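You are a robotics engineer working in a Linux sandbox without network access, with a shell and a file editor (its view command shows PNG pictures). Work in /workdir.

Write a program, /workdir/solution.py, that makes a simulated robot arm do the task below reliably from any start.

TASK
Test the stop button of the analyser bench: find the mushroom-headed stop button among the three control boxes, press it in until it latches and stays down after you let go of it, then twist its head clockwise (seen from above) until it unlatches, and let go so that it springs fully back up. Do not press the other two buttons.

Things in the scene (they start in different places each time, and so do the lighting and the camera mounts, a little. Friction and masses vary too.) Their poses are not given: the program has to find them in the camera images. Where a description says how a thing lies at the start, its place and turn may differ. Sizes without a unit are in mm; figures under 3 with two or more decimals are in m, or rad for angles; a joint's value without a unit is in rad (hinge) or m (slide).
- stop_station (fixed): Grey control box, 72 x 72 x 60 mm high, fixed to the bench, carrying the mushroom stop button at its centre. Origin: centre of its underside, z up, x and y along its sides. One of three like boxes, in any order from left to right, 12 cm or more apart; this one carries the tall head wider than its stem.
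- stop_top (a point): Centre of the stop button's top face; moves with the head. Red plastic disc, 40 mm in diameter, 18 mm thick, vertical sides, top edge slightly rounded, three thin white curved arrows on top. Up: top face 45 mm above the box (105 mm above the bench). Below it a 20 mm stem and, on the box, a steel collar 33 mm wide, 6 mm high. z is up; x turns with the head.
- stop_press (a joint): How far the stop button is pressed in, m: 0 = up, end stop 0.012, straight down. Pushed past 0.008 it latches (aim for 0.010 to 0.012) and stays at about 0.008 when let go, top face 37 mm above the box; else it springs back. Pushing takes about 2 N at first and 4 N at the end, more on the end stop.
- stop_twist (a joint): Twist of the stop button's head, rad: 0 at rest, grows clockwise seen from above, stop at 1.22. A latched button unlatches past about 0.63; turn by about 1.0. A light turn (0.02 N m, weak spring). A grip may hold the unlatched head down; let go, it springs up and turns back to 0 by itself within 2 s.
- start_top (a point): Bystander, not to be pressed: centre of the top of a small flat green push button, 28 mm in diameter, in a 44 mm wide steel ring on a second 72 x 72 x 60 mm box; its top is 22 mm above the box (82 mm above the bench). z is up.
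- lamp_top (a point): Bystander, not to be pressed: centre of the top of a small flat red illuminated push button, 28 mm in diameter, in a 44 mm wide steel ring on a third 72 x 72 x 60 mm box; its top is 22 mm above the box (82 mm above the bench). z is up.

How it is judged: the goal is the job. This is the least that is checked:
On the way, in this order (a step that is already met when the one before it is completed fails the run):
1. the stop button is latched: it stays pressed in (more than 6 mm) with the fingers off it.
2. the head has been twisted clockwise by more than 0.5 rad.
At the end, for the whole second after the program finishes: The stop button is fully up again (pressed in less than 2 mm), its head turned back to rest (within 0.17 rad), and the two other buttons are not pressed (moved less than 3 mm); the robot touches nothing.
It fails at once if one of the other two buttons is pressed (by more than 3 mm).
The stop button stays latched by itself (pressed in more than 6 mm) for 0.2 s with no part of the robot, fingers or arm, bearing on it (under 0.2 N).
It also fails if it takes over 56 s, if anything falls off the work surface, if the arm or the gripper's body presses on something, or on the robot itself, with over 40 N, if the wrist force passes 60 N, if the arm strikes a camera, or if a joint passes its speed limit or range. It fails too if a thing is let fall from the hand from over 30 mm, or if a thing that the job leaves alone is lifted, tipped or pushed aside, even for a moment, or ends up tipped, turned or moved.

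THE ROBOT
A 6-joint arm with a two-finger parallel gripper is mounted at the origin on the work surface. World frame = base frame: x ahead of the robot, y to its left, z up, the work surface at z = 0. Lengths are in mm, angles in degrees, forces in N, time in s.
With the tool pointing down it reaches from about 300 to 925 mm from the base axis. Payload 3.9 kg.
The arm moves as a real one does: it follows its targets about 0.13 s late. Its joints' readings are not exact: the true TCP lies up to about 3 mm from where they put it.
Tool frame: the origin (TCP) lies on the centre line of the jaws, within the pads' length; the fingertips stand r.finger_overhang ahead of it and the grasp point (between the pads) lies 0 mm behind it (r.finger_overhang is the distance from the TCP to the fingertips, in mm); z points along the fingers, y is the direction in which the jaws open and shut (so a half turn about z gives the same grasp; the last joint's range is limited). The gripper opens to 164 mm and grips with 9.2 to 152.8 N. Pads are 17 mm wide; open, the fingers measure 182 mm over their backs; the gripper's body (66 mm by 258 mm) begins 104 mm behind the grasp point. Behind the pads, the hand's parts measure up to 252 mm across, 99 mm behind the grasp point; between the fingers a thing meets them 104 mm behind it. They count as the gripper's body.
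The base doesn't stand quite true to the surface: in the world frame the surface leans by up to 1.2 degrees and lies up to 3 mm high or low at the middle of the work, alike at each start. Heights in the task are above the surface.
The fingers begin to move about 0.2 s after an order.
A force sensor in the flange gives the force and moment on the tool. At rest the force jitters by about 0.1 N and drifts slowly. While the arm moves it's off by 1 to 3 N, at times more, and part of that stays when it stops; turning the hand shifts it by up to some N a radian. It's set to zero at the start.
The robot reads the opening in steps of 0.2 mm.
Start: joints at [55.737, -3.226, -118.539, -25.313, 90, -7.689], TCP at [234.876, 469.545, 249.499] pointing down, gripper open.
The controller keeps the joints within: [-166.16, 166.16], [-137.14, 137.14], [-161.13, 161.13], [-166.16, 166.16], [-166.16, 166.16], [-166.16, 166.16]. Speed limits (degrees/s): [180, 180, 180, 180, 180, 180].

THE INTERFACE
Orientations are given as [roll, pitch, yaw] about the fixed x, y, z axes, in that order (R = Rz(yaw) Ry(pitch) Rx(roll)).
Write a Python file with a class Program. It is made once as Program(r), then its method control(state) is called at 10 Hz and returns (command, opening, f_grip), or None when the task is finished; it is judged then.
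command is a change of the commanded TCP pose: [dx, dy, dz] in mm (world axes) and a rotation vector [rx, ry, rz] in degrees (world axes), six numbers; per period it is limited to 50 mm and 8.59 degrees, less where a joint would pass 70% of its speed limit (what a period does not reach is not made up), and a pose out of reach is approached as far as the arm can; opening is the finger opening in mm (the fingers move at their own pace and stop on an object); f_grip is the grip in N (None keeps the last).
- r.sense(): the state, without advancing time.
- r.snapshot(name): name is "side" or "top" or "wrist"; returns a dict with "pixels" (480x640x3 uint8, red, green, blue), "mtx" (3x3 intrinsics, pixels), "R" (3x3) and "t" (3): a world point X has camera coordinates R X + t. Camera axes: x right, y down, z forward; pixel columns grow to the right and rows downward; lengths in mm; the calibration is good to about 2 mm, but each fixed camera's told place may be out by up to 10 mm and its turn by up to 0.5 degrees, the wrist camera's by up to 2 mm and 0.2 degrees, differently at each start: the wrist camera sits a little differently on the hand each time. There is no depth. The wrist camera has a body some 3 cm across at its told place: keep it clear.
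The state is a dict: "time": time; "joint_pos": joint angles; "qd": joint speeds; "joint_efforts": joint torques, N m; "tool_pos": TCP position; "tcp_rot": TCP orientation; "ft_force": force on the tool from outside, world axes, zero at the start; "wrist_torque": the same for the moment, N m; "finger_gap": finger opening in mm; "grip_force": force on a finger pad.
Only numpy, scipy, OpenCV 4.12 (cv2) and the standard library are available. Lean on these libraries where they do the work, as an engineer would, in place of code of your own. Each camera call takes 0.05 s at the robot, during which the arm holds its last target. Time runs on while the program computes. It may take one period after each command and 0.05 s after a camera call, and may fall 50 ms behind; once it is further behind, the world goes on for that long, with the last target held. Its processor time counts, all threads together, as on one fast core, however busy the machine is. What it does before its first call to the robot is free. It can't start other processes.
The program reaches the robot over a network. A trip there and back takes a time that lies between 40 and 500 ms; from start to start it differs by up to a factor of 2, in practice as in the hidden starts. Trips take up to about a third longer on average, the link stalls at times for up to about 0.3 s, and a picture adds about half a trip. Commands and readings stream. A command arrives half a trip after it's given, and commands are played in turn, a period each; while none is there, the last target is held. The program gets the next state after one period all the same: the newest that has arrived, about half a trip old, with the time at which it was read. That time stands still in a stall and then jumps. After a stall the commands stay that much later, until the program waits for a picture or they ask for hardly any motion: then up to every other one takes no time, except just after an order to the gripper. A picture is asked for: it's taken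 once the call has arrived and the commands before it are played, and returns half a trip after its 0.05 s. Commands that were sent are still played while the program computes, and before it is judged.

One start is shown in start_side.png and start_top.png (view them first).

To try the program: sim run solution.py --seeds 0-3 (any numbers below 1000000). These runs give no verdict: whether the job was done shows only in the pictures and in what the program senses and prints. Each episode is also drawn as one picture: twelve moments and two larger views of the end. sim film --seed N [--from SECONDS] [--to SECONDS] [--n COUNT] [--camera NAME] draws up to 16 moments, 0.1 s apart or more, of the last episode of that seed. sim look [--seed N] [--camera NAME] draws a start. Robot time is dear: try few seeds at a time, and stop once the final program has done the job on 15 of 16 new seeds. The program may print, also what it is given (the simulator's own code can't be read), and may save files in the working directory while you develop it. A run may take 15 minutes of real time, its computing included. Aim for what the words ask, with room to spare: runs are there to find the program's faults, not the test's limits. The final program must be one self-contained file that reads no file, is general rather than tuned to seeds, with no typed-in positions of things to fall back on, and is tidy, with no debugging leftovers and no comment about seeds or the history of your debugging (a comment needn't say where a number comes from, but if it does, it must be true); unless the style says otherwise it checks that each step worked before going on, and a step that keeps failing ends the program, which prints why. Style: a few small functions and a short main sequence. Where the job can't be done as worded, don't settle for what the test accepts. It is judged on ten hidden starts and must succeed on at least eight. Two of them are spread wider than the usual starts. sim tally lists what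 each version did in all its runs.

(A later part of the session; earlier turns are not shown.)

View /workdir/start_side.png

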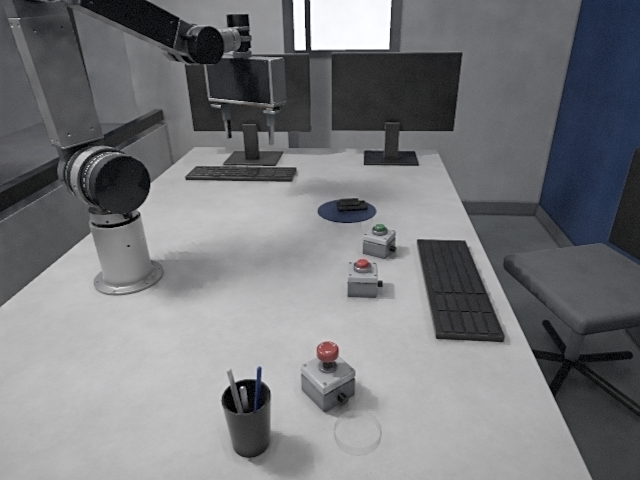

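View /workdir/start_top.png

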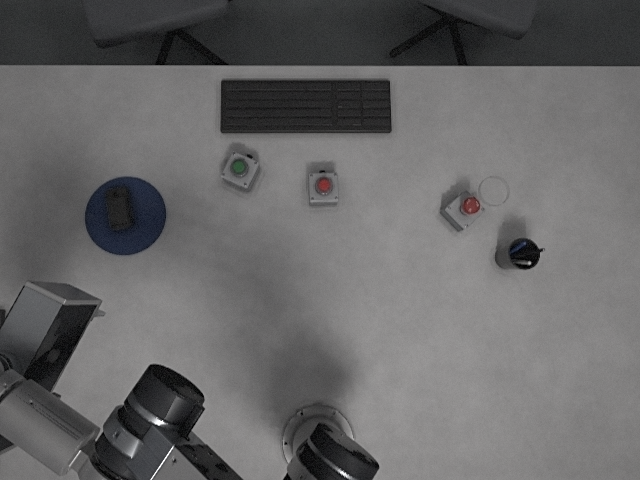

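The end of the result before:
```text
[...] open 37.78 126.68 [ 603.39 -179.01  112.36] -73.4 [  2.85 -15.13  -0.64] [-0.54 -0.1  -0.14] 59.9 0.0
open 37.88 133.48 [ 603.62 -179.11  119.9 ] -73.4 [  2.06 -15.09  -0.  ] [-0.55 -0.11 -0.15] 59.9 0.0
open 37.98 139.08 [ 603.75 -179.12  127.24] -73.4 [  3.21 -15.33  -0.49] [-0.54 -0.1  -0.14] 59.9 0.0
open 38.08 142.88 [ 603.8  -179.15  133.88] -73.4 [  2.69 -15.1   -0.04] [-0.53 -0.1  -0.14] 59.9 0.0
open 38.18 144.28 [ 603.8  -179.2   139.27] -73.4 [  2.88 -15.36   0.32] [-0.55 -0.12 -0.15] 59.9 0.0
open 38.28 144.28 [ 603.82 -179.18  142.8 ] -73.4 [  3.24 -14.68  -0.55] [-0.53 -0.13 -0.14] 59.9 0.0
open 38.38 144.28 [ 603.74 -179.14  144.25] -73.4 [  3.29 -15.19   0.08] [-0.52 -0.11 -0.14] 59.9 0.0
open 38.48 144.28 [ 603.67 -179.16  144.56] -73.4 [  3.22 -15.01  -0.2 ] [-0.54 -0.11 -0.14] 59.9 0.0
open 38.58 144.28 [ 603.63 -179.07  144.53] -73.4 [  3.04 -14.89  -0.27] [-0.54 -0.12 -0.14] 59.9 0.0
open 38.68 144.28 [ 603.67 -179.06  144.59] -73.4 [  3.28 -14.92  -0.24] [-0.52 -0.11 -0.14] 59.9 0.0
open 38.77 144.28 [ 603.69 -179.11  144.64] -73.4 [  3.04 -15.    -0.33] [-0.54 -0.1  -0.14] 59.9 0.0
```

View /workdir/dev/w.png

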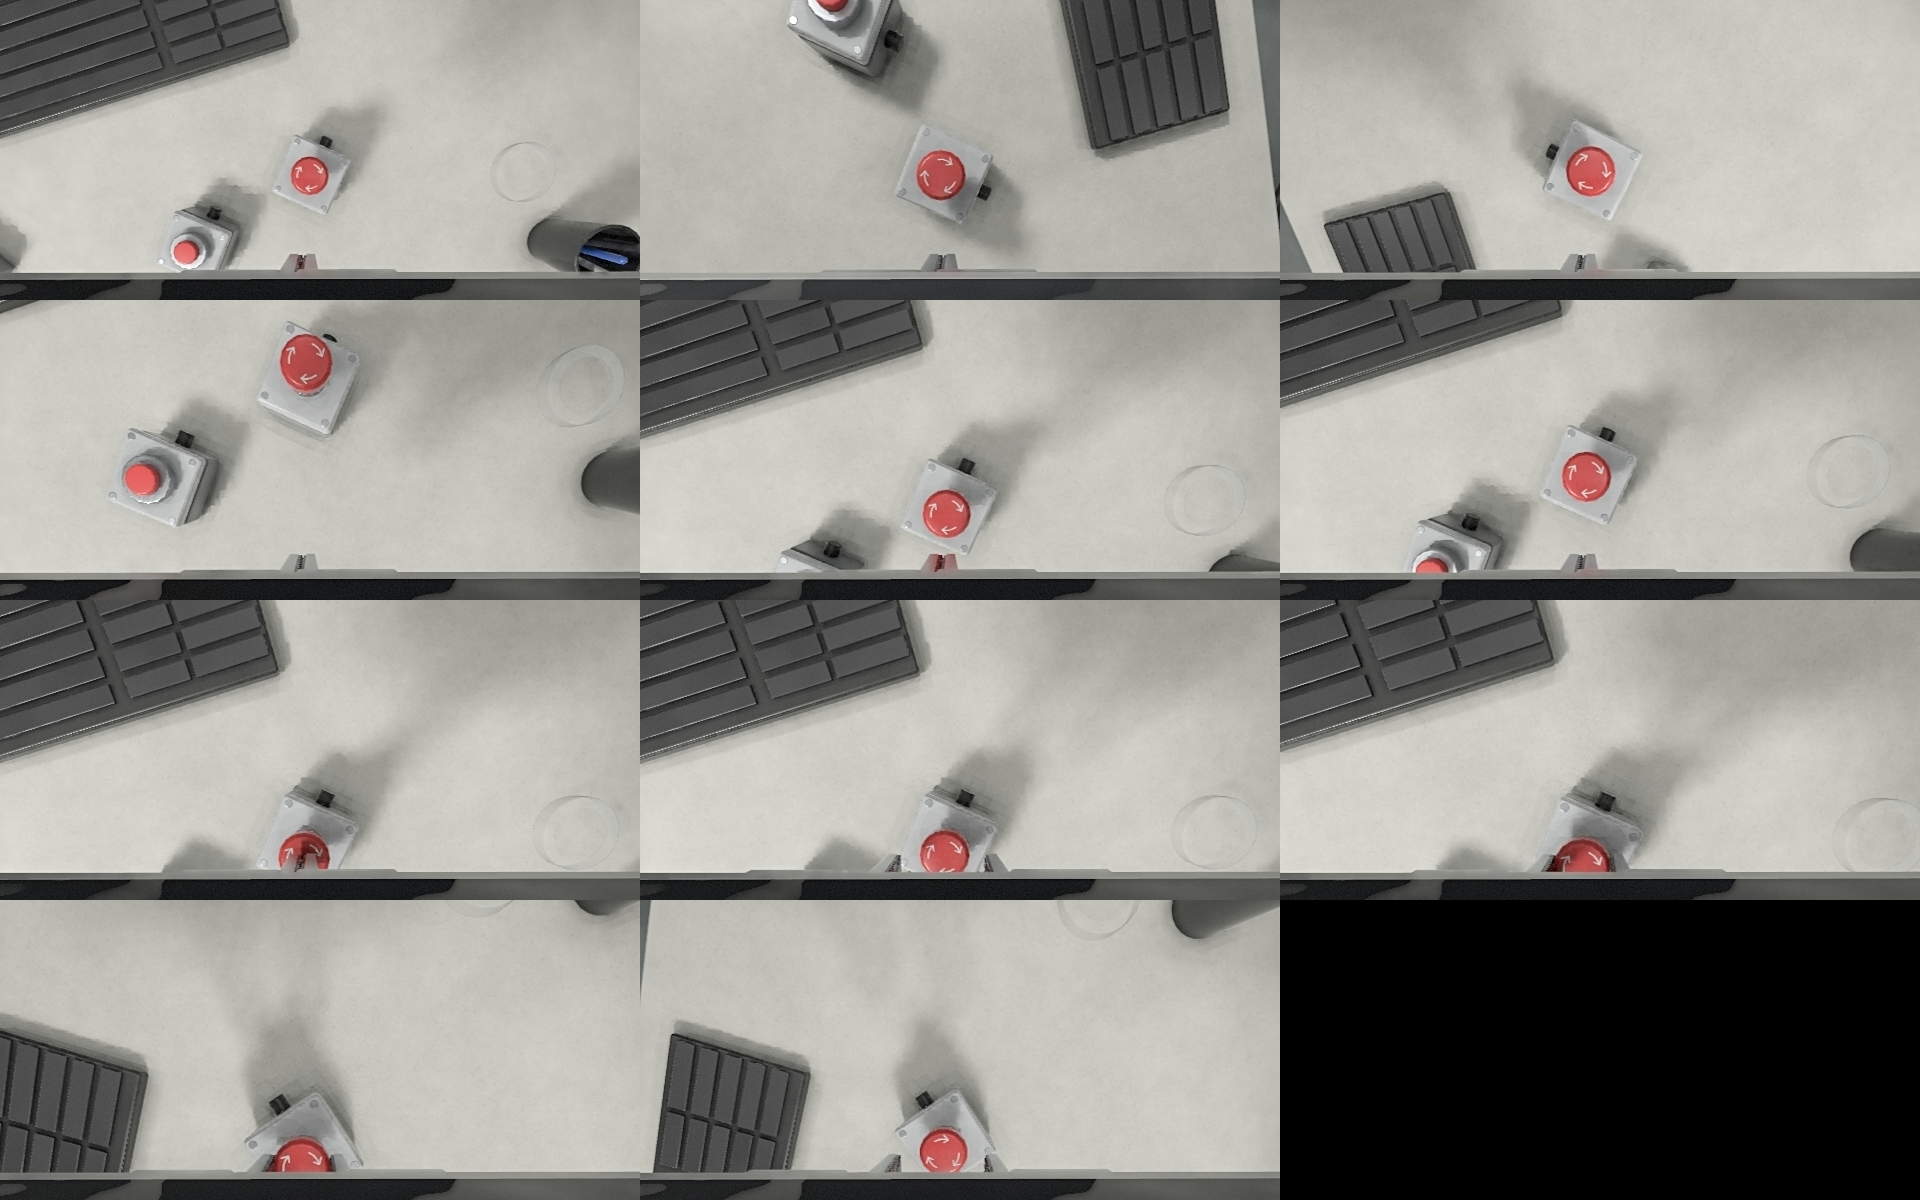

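```bash
cd /workdir; cat > dev/t.py <<'E'
import pickle,numpy as np,cv2
np.set_printoptions(precision=2,suppress=True,linewidth=200)
log,pics=pickle.load(open('dev/ex_608.pk','rb'))
for t,c,s in log[:6]: print(s['time'],s['tool_pos'],s['qd'])
for t,c,s in log[22:38]: print(s['time'],s['tool_pos'],s['qd'])
a=cv2.resize(pics[0][2]['pixels'][180:340,450:610,::-1],None,fx=4,fy=4,interpolation=cv2.INTER_CUBIC)
b=cv2.resize(pics[1][2]['pixels'][320:480,170:330,::-1],None,fx=4,fy=4,interpolation=cv2.INTER_CUBIC)
im=pics[5][2]['pixels'][20:100,266:346]
c=cv2.resize(im[...,::-1],None,fx=8,fy=8,interpolation=cv2.INTER_NEAREST)
im=im.astype(float);red=(im[...,0]-im[...,1:].max(2))/(im[...,0]+20)
print(red[10:80,40]);print(red[42,8:72])
cv2.imwrite('dev/w.png',np.hstack([a,b,c]))
E
python3 dev/t.py
```

View /workdir/dev/w.png

```text
0.0 [234.67 469.21 249.05] [ 0.04 -0.06 -0.09 -0.07 -0.09 -0.01]
0.375 [234.64 469.2  249.07] [ 0.07 -0.01  0.06  0.01  0.07 -0.03]
0.475 [234.9  469.   249.41] [-1.41 -1.41 -0.88 -0.01 -0.06 -0.05]
0.575 [236.52 465.92 249.5 ] [-6.   -5.04 -4.91 -0.07 -0.09  1.37]
0.675 [240.56 458.03 249.3 ] [-11.67  -9.52  -9.26  -0.12  -0.01   1.81]
0.775 [247.2  445.2  249.03] [-17.57 -13.59 -12.69   1.03  -0.08   2.01]
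2.475 [510.07 -89.43 232.31] [-22.06  23.13  20.2   -3.    -0.02   8.95]
2.575 [ 521.14 -112.25  231.54] [-17.57  20.21  18.46  -1.58  -0.11   8.72]
2.6667 [ 529.53 -129.63  230.94] [-13.49  16.65  16.    -0.75   0.05   7.72]
2.775 [ 537.56 -145.35  230.67] [-8.88 12.04 12.04 -0.22 -0.03  5.73]
2.875 [ 542.39 -154.59  230.45] [-4.66  6.65  6.85  0.03  0.04  3.24]
2.975 [ 544.71 -158.79  230.36] [-1.61  2.39  2.59 -0.11 -0.03  1.13]
3.075 [ 545.44 -159.9   230.43] [-0.22  0.58  0.57 -0.03 -0.07  0.29]
3.175 [ 545.65 -160.08  230.41] [-0.02  0.16  0.18 -0.03  0.01  0.03]
3.275 [ 545.77 -160.14  230.45] [-0.05  0.21  0.06 -0.08  0.07  0.05]
3.375 [ 545.85 -160.22  230.47] [ 0.    0.17  0.06 -0.03  0.04 -0.  ]
3.475 [ 545.84 -160.3   230.47] [0.07 0.12 0.02 0.03 0.01 0.11]
3.575 [ 545.83 -160.32  230.44] [ 0.04 -0.02 -0.02 -0.06 -0.12 -0.01]
3.85 [ 545.86 -160.37  230.43] [-0.06  0.03 -0.01 -0.06 -0.02 -0.  ]
3.95 [ 546.06 -160.72  230.21] [-0.43  1.08  0.14 -1.02  0.06 -8.38]
4.05 [ 546.83 -162.03  228.96] [ -1.3    3.39   0.25  -3.18  -0.07 -23.11]
4.15 [ 548.25 -164.77  226.24] [ -2.3    5.77   0.57  -5.36  -0.01 -38.79]
[ 0.01  0.03  0.07  0.14  0.33  0.42  0.47  0.44  0.46  0.48  0.5   0.5   0.5   0.51  0.5   0.51  0.51  0.51  0.53  0.52  0.52  0.52  0.51  0.52  0.52  0.52  0.53  0.51  0.53  0.52  0.53  0.52  0.52
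  0.53  0.53  0.52  0.52  0.52  0.52  0.52  0.51  0.51  0.5   0.44  0.31  0.37  0.39  0.3   0.19  0.18  0.35  0.35  0.3   0.31  0.48  0.51  0.56  0.56  0.56  0.51  0.44  0.32  0.27  0.2   0.13  0.08
  0.03  0.   -0.01 -0.01]
[-0.    0.    0.02  0.05  0.12  0.21  0.4   0.51  0.54  0.55  0.54  0.53  0.5   0.43  0.32  0.31  0.43  0.49  0.52  0.53  0.53  0.53  0.53  0.54  0.53  0.53  0.52  0.53  0.53  0.52  0.52  0.52  0.52
  0.53  0.52  0.52  0.52  0.53  0.52  0.52  0.52  0.52  0.53  0.52  0.52  0.52  0.52  0.51  0.51  0.52  0.52  0.51  0.51  0.52  0.53  0.53  0.48  0.4   0.24  0.12  0.06  0.02  0.   -0.01]
```

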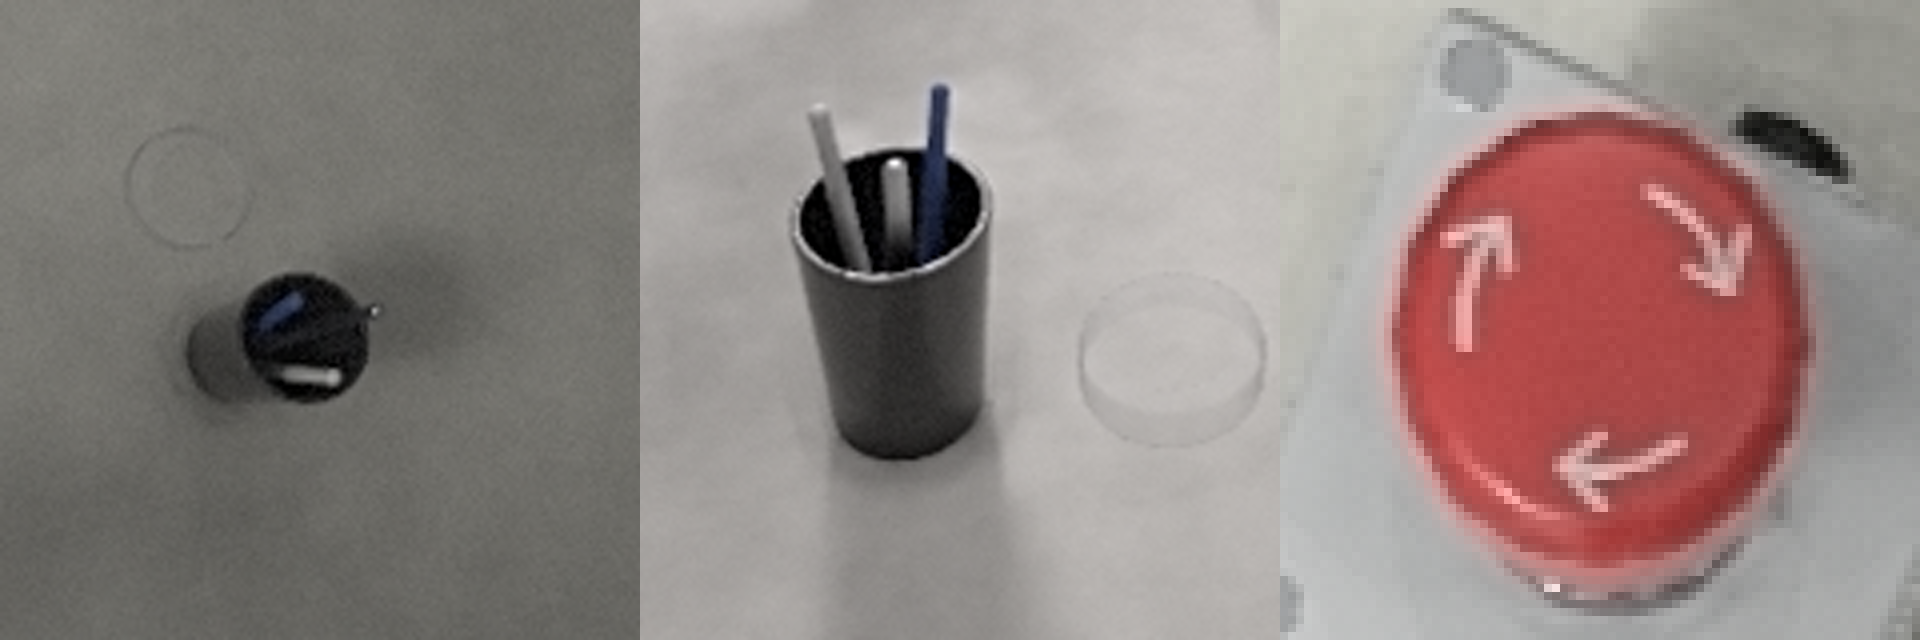

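```bash
cd /workdir; cat > solution.py <<'E'
"""Test the stop button: press it until it latches, then twist it free.

The top camera picks out the red heads and the wrist camera measures them. The shut fingers press the
mushroom head to its end stop; then the jaws grip it and turn it. The wrist camera checks both results.
Lengths are in mm, angles in degrees, forces in N. Steps are generators that yield one command a period.
"""
import cv2
import numpy as np
from scipy.ndimage import map_coordinates
from scipy.optimize import least_squares
from scipy.spatial.transform import Rotation

PERIOD = 0.1
UP = np.array([0.0, 0.0, 1.0])
REACH = (300.0, 925.0)

HEAD_RADIUS, HEAD_THICKNESS, HEAD_HEIGHT = 20.0, 18.0, 105.0
END_STOP, LATCH_DEPTH = 12.0, 8.0
TWIST = 57.0

HOVER = 100.0                      # TCP above the head for looking and travelling, clear of the clutter
VIEW_BACK, VIEW_SIDE = 40.0, 120.0  # hand offset that shows the head whole and at a slant
JAWS_OPEN, GRIP_FORCE, GRIP_DEPTH = 66.0, 12.0, 14.0
END_STOP_FORCE, COLLISION_FORCE = 9.0, 30.0
TRIES = 3

RED = 0.28                         # redness at the outline of a button
ANGLES = np.linspace(0.0, 2.0 * np.pi, 48, endpoint=False)
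CIRCLE = np.c_[np.cos(ANGLES), np.sin(ANGLES), np.zeros_like(ANGLES)]


class Failure(Exception):
    """A step did not work and the program has to end."""


def wrap(angle, period=360.0):
    return (angle + period / 2.0) % period - period / 2.0


def azimuth(point):
    return np.degrees(np.arctan2(point[1], point[0]))


# ---------------------------------------------------------------- vision

def project(view, points):
    image = (points @ view["R"].T + view["t"]) @ view["mtx"].T
    return image[..., :2] / image[..., 2:]


def red_outlines(view):
    """Convex outlines of the red patches in a picture, in pixels, from a threefold enlargement."""
    pixels = view["pixels"].astype(np.float32)
    redness = (pixels[..., 0] - np.maximum(pixels[..., 1], pixels[..., 2])) / (pixels[..., 0] + 20.0)
    mask = (cv2.resize(redness, None, fx=3, fy=3) > RED).astype(np.uint8)
    contours, _ = cv2.findContours(mask, cv2.RETR_EXTERNAL, cv2.CHAIN_APPROX_SIMPLE)
    hulls = [(cv2.convexHull(c)[:, 0].astype(np.float32) - 1.0) / 3.0 for c in contours]
    return [hull for hull in hulls if cv2.contourArea(hull) > 30.0]


def head_candidates(view):
    """Rough places of the round, red, button-sized things in reach, the one most like the head first."""
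    camera = -view["R"].T @ view["t"]
    found = []
    for outline in red_outlines(view):
        centre, radius = cv2.minEnclosingCircle(outline)
        ray = view["R"].T @ np.linalg.solve(view["mtx"], [*centre, 1.0])
        depth = (HEAD_HEIGHT - camera[2]) / ray[2]
        place = camera + depth * ray
        area_radius = np.sqrt(cv2.contourArea(outline) / np.pi)
        misfit = abs(area_radius * depth / view["mtx"][0, 0] - HEAD_RADIUS)
        if misfit < 10.0 and area_radius > 0.7 * radius and REACH[0] < np.hypot(*place[:2]) < REACH[1]:
            found.append((misfit, place))
    return [place for _, place in sorted(found, key=lambda item: item[0])]


def outline_near(view, top):
    """The largest red outline near where the point `top` shows in the picture, or None."""
    expected = project(view, top)
    near = [o for o in red_outlines(view) if np.linalg.norm(o.mean(axis=0) - expected) < 45.0]
    return max(near, key=cv2.contourArea, default=None)


def outline_error(view, outline, top, radius):
    """How far an outline stands out beyond that of an upright disc, in pixels, all the way round."""
    rim = top + radius * CIRCLE
    model = project(view, np.vstack([rim - 1.0 * UP, rim - HEAD_THICKNESS * UP]))
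    return (outline @ CIRCLE[:, :2].T).max(axis=0) - (model @ CIRCLE[:, :2].T).max(axis=0)


def arrow_angle(view, top):
    """Clockwise angle of the three white arrows on the head, modulo a third of a turn."""
    rings = project(view, top + np.linspace(10.0, 15.0, 6)[:, None, None] * CIRCLE)
    green = view["pixels"][..., 1].astype(np.float32)
    whiteness = map_coordinates(green, [rings[..., 1], rings[..., 0]], order=1).mean(axis=0)
    return np.degrees(np.angle(np.fft.rfft(whiteness)[3])) / 3.0


class Head:
    """A red disc, measured at rest from several pictures. Later ones are compared with the last."""

    def __init__(self, views, outlines, guess):
        def errors(p):
            return np.concatenate([outline_error(v, o, p[:3], p[3]) for v, o in zip(views, outlines)])

        fit = least_squares(errors, [*guess, HEAD_RADIUS], loss="soft_l1", f_scale=0.5)
        self.top, self.radius = fit.x[:3], fit.x[3]
        self.rest_depth = self.depth_in(views[-1])
        self.rest_angle = arrow_angle(views[-1], self.top)

    def is_mushroom(self):
        return abs(self.radius - HEAD_RADIUS) < 3.0 and abs(self.top[2] - HEAD_HEIGHT) < 20.0

    def depth_in(self, view):
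        outline = outline_near(view, self.top)
        if outline is None:
            raise Failure("the stop button is no longer in the wrist camera's picture")
        return least_squares(lambda d: outline_error(view, outline, self.top - d * UP, self.radius),
                             [0.0], loss="soft_l1", f_scale=0.5).x[0]

    def measure(self, view):
        """How far the head is pressed in, and how far it is turned."""
        pressed = self.depth_in(view) - self.rest_depth
        return pressed, wrap(arrow_angle(view, self.top - pressed * UP) - self.rest_angle, 120.0)


# ---------------------------------------------------------------- motion

class Arm:
    """Keeps the commanded pose (tool pointing down) and the latest state."""

    def __init__(self, robot):
        self.robot = robot
        self.opening = 0.0
        self.resync(robot.sense())

    def resync(self, state):
        """Take the pose of the resting arm as the commanded one."""
        self.state = state
        self.target, self.yaw = self.position, state["tcp_rot"][2]

    @property
    def position(self):
        return np.array(self.state["tool_pos"], dtype=float)

    @property
    def force(self):
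        return self.state["ft_force"][2]

    def step(self, target, turn=0.0):
        command = [*(target - self.target), 0.0, 0.0, turn]
        self.target, self.yaw = target, self.yaw + turn
        return command

    def wait(self, done, timeout):
        """Hold the pose until done() is true; returns whether that came in time."""
        for _ in range(round(timeout / PERIOD)):
            if done():
                return True
            yield self.step(self.target)
        return done()

    def arrived(self):
        return (np.linalg.norm(self.position - self.target) < 3.0
                and abs(wrap(self.state["tcp_rot"][2] - self.yaw)) < 1.5
                and np.abs(self.state["qd"]).max() < 0.6)

    def sweep(self, goal, turn):
        """Send a smooth move that arcs round the base, without waiting for the arm to get there."""
        start = np.array([np.hypot(*self.target[:2]), azimuth(self.target), self.target[2]])
        change = np.array([np.hypot(*goal[:2]), azimuth(goal), goal[2]]) - start
        duration = max(0.4, np.sqrt(np.linalg.norm(goal - self.target) / 120.0), abs(turn) / 36.0)
        shares = (1.0 - np.cos(np.linspace(0.0, np.pi, round(duration / PERIOD) + 1))) / 2.0
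        for before, share in zip(shares, shares[1:]):
            if self.force > COLLISION_FORCE and goal[2] <= start[2]:
                raise Failure(f"the hand ran into something ({self.force:.0f} N)")
            reach, angle, height = start + share * change
            point = np.array([reach * np.cos(np.radians(angle)), reach * np.sin(np.radians(angle)), height])
            yield self.step(point, (share - before) * turn)

    def move(self, goal, yaw):
        """Move and wait until the arm rests at the goal; a shortfall is made up."""
        for _ in range(TRIES):
            yield from self.sweep(goal, wrap(yaw - self.yaw))
            if (yield from self.wait(self.arrived, 3.0)):
                return
            self.resync(self.state)
        raise Failure(f"the arm did not reach {goal.round()}")

    def set_jaws(self, opening):
        self.opening = opening
        if not (yield from self.wait(lambda: abs(self.state["finger_gap"] - opening) < 3.0, 3.0)):
            raise Failure(f"the fingers did not move to {opening:.0f} mm")

    def tips_at(self, point):
        """The TCP position that puts the fingertips at `point`."""
        return point + self.robot.finger_overhang * UP


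# ---------------------------------------------------------------- steps

def look(arm, top, side):
    """A wrist picture of the point `top`, taken from its left (side = 1) or its right (side = -1)."""
    yaw = azimuth(top)
    offset = Rotation.from_euler("z", yaw, degrees=True).apply([-VIEW_BACK, side * VIEW_SIDE, HOVER])
    yield from arm.move(top + offset, yaw)
    return arm.robot.snapshot("wrist")


def find_head(arm):
    for _ in range(TRIES):
        for guess in head_candidates(arm.robot.snapshot("top")):
            views = [(yield from look(arm, guess, 1)), (yield from look(arm, guess, -1))]
            outlines = [outline_near(view, guess) for view in views]
            if all(outline is not None for outline in outlines):
                head = Head(views, outlines, guess)
                if head.is_mushroom():
                    print(f"stop button at {head.top.round(1)}, {2 * head.radius:.1f} mm wide")
                    return head
    raise Failure("no mushroom head found")


def descend(arm, head, depth):
    """From a viewing pose, go over the head and down until the fingertips are `depth` below its top."""
    yield from arm.sweep(head.top + HOVER * UP, 0.0)
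    yield from arm.move(arm.tips_at(head.top - depth * UP), azimuth(head.top))


def inspect(arm, head):
    """Rise clear of the head and measure its depth and turn."""
    yield from arm.sweep(head.top + HOVER * UP, 0.0)
    pressed, turned = head.measure((yield from look(arm, head.top, -1)))
    print(f"head pressed in {pressed:.1f} mm, turned {turned:.1f} degrees")
    return pressed, turned


def push_to_end_stop(arm, head):
    """Push down until the force rises. Near the stop the command keeps only just ahead of the arm,
    so that the force stays low however late the readings are."""
    free_force, top = arm.force, arm.tips_at(head.top)[2]
    slack = arm.position[2] - arm.target[2]
    while arm.force - free_force < END_STOP_FORCE and top - arm.target[2] < END_STOP + 7.0:
        if top - arm.target[2] < END_STOP / 2.0:
            advance = 1.0
        else:
            lead = arm.position[2] - slack - arm.target[2]
            advance = np.clip(1.1 - lead, 0.05, 0.3)
        yield arm.step(arm.target - advance * UP)


def latch(arm, head):
    for _ in range(TRIES):
        yield from arm.set_jaws(0.0)
        yield from descend(arm, head, -6.0)
        yield from push_to_end_stop(arm, head)
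        pressed, _ = yield from inspect(arm, head)
        if pressed > 6.0:
            return
    raise Failure("the stop button does not stay latched")


def grip(arm):
    """Close the jaws; returns whether they hold something as wide as the head."""
    arm.opening = 0.0
    return (yield from arm.wait(lambda: abs(arm.state["finger_gap"] - 2.0 * HEAD_RADIUS) < 3.0
                                and arm.state["grip_force"] > 0.6 * GRIP_FORCE, 2.5))


def unlatch(arm, head):
    for _ in range(TRIES):
        yield from arm.set_jaws(JAWS_OPEN)
        yield from descend(arm, head, LATCH_DEPTH + GRIP_DEPTH)
        if (yield from grip(arm)):
            yield from arm.move(arm.target, arm.yaw - TWIST)
        yield from arm.set_jaws(JAWS_OPEN)
        pressed, turned = yield from inspect(arm, head)
        if abs(pressed) < 2.0 and abs(turned) < 9.0:
            return
    raise Failure("the stop button does not spring back up to rest")


def run_test(arm):
    try:
        head = yield from find_head(arm)
        yield from latch(arm, head)
        yield from unlatch(arm, head)
        print("done: the stop button latched and released")
    except Failure as failure:
        print(f"giving up: {failure}")
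        arm.opening = JAWS_OPEN
        yield from arm.wait(lambda: False, 1.0)
        yield from arm.sweep(arm.target + HOVER * UP, 0.0)


class Program:
    def __init__(self, r):
        self.arm = Arm(r)
        self.steps = run_test(self.arm)

    def control(self, state):
        self.arm.state = state
        command = next(self.steps, None)
        return None if command is None else (command, self.arm.opening, GRIP_FORCE)
E
cat > dev/t.py <<'E'
import pickle,numpy as np,cv2,sys,time
sys.path.insert(0,'.'); from solution import *
np.set_printoptions(precision=2,suppress=True,linewidth=200)
log,pics=pickle.load(open('dev/ex_608.pk','rb'))
V=[p[2] for p in pics]
P=[v['mtx']@np.c_[v['R'],v['t']] for v in V[:2]]
for a,b in (((450+298/4,180+298/4),(170+300/4,320+88/4)),((450+337/4,180+378/4),(170+180/4,320+107/4))):
    X=cv2.triangulatePoints(*P,np.array(a),np.array(b)); print('pen',X[:3,0]/X[3])
t=time.time();c=head_candidates(V[0]);print(c,time.time()-t)
for ids in ((2,5),(6,5),(7,5)):
    t=time.time();vs=[V[i] for i in ids];h=Head(vs,[outline_near(v,c[0]) for v in vs],c[0]);print(h.__dict__,time.time()-t)
for i in range(2,13): print(i,h.measure(V[i]))
vs=[V[2],V[5]];print(Head(vs,[outline_near(v,c[1]) for v in vs],c[1]).__dict__)
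E
python3 dev/t.py
```

```text
pen [ 445.47 -450.4   142.86]
pen [ 402.72 -467.34  143.82]
[array([ 607.1 , -178.02,  105.  ]), array([559.4 , -15.46, 105.  ])] 0.009858846664428711
{'top': array([ 603.73, -179.33,  105.  ]), 'radius': np.float64(18.911807583402943), 'rest_depth': np.float64(0.4659769450604804), 'rest_angle': np.float32(-47.35493)} 0.019595623016357422
{'top': array([ 603.6 , -179.29,  105.88]), 'radius': np.float64(18.79977240283382), 'rest_depth': np.float64(0.6614080789128233), 'rest_angle': np.float32(-47.268444)} 0.01167154312133789
{'top': array([ 603.56, -179.41,  105.19]), 'radius': np.float64(19.068978080928137), 'rest_depth': np.float64(0.7730501203386119), 'rest_angle': np.float32(-47.38939)} 0.010725736618041992
2 (np.float64(-7.454900683251926), np.float32(1.3466606))
3 (np.float64(3.936614031261945), np.float32(2.7744331))
4 (np.float64(-7.043342724455879), np.float32(1.3637886))
5 (np.float64(0.0), np.float32(0.0))
6 (np.float64(-1.7176371858214228), np.float32(0.79190063))
7 (np.float64(-4.736588539793065), np.float32(1.7552032))
8 (np.float64(6.413741732986152), np.float32(-11.334518))
9 (np.float64(9.137632994407786), np.float32(-1.8350639))
10 (np.float64(12.86079177053194), np.float32(-52.455086))
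11 (np.float64(10.523717498168118), np.float32(9.7934265))
12 (np.float64(-2.9032124842567164), np.float32(2.807621))
{'top': array([560.87, -15.01,  83.43]), 'radius': np.float64(11.752565633291672), 'rest_depth': np.float64(0.06840386967086733), 'rest_angle': np.float32(-23.55709)}
```

```bash
cd /workdir; sed -i 's/^RED = 0.28 /RED = 0.23 /' solution.py; cat > dev/wrap.py <<'E'

import pickle
_P=Program
class _R:
    def __init__(s,r): s.r=r; s.pics=[]; s.finger_overhang=r.finger_overhang
    def sense(s): return s.r.sense()
    def snapshot(s,n):
        t=s.r.sense()['time']; p=s.r.snapshot(n); s.pics.append((n,t,s.r.sense(),p)); return p
class Program(_P):
    def __init__(s,r):
        s.rr=_R(r); s.log=[]; super().__init__(s.rr)
    def control(s,st):
        c=super().control(st); s.log.append((s.arm.target.copy(),s.arm.yaw,s.arm.opening,st))
        if c is None:
            k=int(s.rr.pics[0][3]['t'][0]*100); print('log',k,'snap delay %.2f'%(s.rr.pics[0][2]['time']))
            pickle.dump((s.log,s.rr.pics),open('/workdir/dev/run_%d.pk'%k,'wb'))
        return c
E
cat solution.py dev/wrap.py > dev/logged.py; sim run dev/logged.py --seeds 1-4
```

```text
seed 1: ran (22.55 s)
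  peaks (forces smoothed over 0.04 s; joint_speed as a share of its limit): {'wrist_N': 14.9, 'joint_speed': 0.37}
  printed:
    stop button at [527.4 291.8 102.9], 36.2 mm wide
    head pressed in 8.6 mm, turned -0.1 degrees
    head pressed in 0.6 mm, turned 0.5 degrees
    done: the stop button latched and released
    log 4459 snap delay 0.11
seed 2: ran (23.41 s)
  peaks (forces smoothed over 0.04 s; joint_speed as a share of its limit): {'wrist_N': 17.68, 'joint_speed': 0.38}
  printed:
    stop button at [530.9  65.  103. ], 36.4 mm wide
    head pressed in 9.1 mm, turned 0.9 degrees
    head pressed in -0.1 mm, turned -0.1 degrees
    done: the stop button latched and released
    log 804 snap delay 0.12
seed 3: ran (23.33 s)
  peaks (forces smoothed over 0.04 s; joint_speed as a share of its limit): {'wrist_N': 18.21, 'joint_speed': 0.38}
  printed:
    stop button at [555.5 155.4 103.5], 37.4 mm wide
    head pressed in 7.6 mm, turned -0.3 degrees
    head pressed in -0.2 mm, turned -0.3 degrees
    done: the stop button latched and released
    log 2699 snap delay 0.12
seed 4: ran (23.57 s)
  peaks (forces smoothed over 0.04 s; joint_speed as a share of its limit): {'wrist_N': 14.7, 'joint_speed': 0.37}
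  printed:
    stop button at [659.1 -52.9 102.5], 36.9 mm wide
    head pressed in 8.1 mm, turned 0.2 degrees
    head pressed in -0.0 mm, turned -0.6 degrees
    done: the stop button latched and released
    log 3131 snap delay 0.15
seed 1 drawn, picture: /workdir/pics/film_6_1.png
seed 2 drawn, picture: /workdir/pics/film_6_2.png
seed 3 drawn, picture: /workdir/pics/film_6_3.png
seed 4 drawn, picture: /workdir/pics/film_6_4.png
4 run
```

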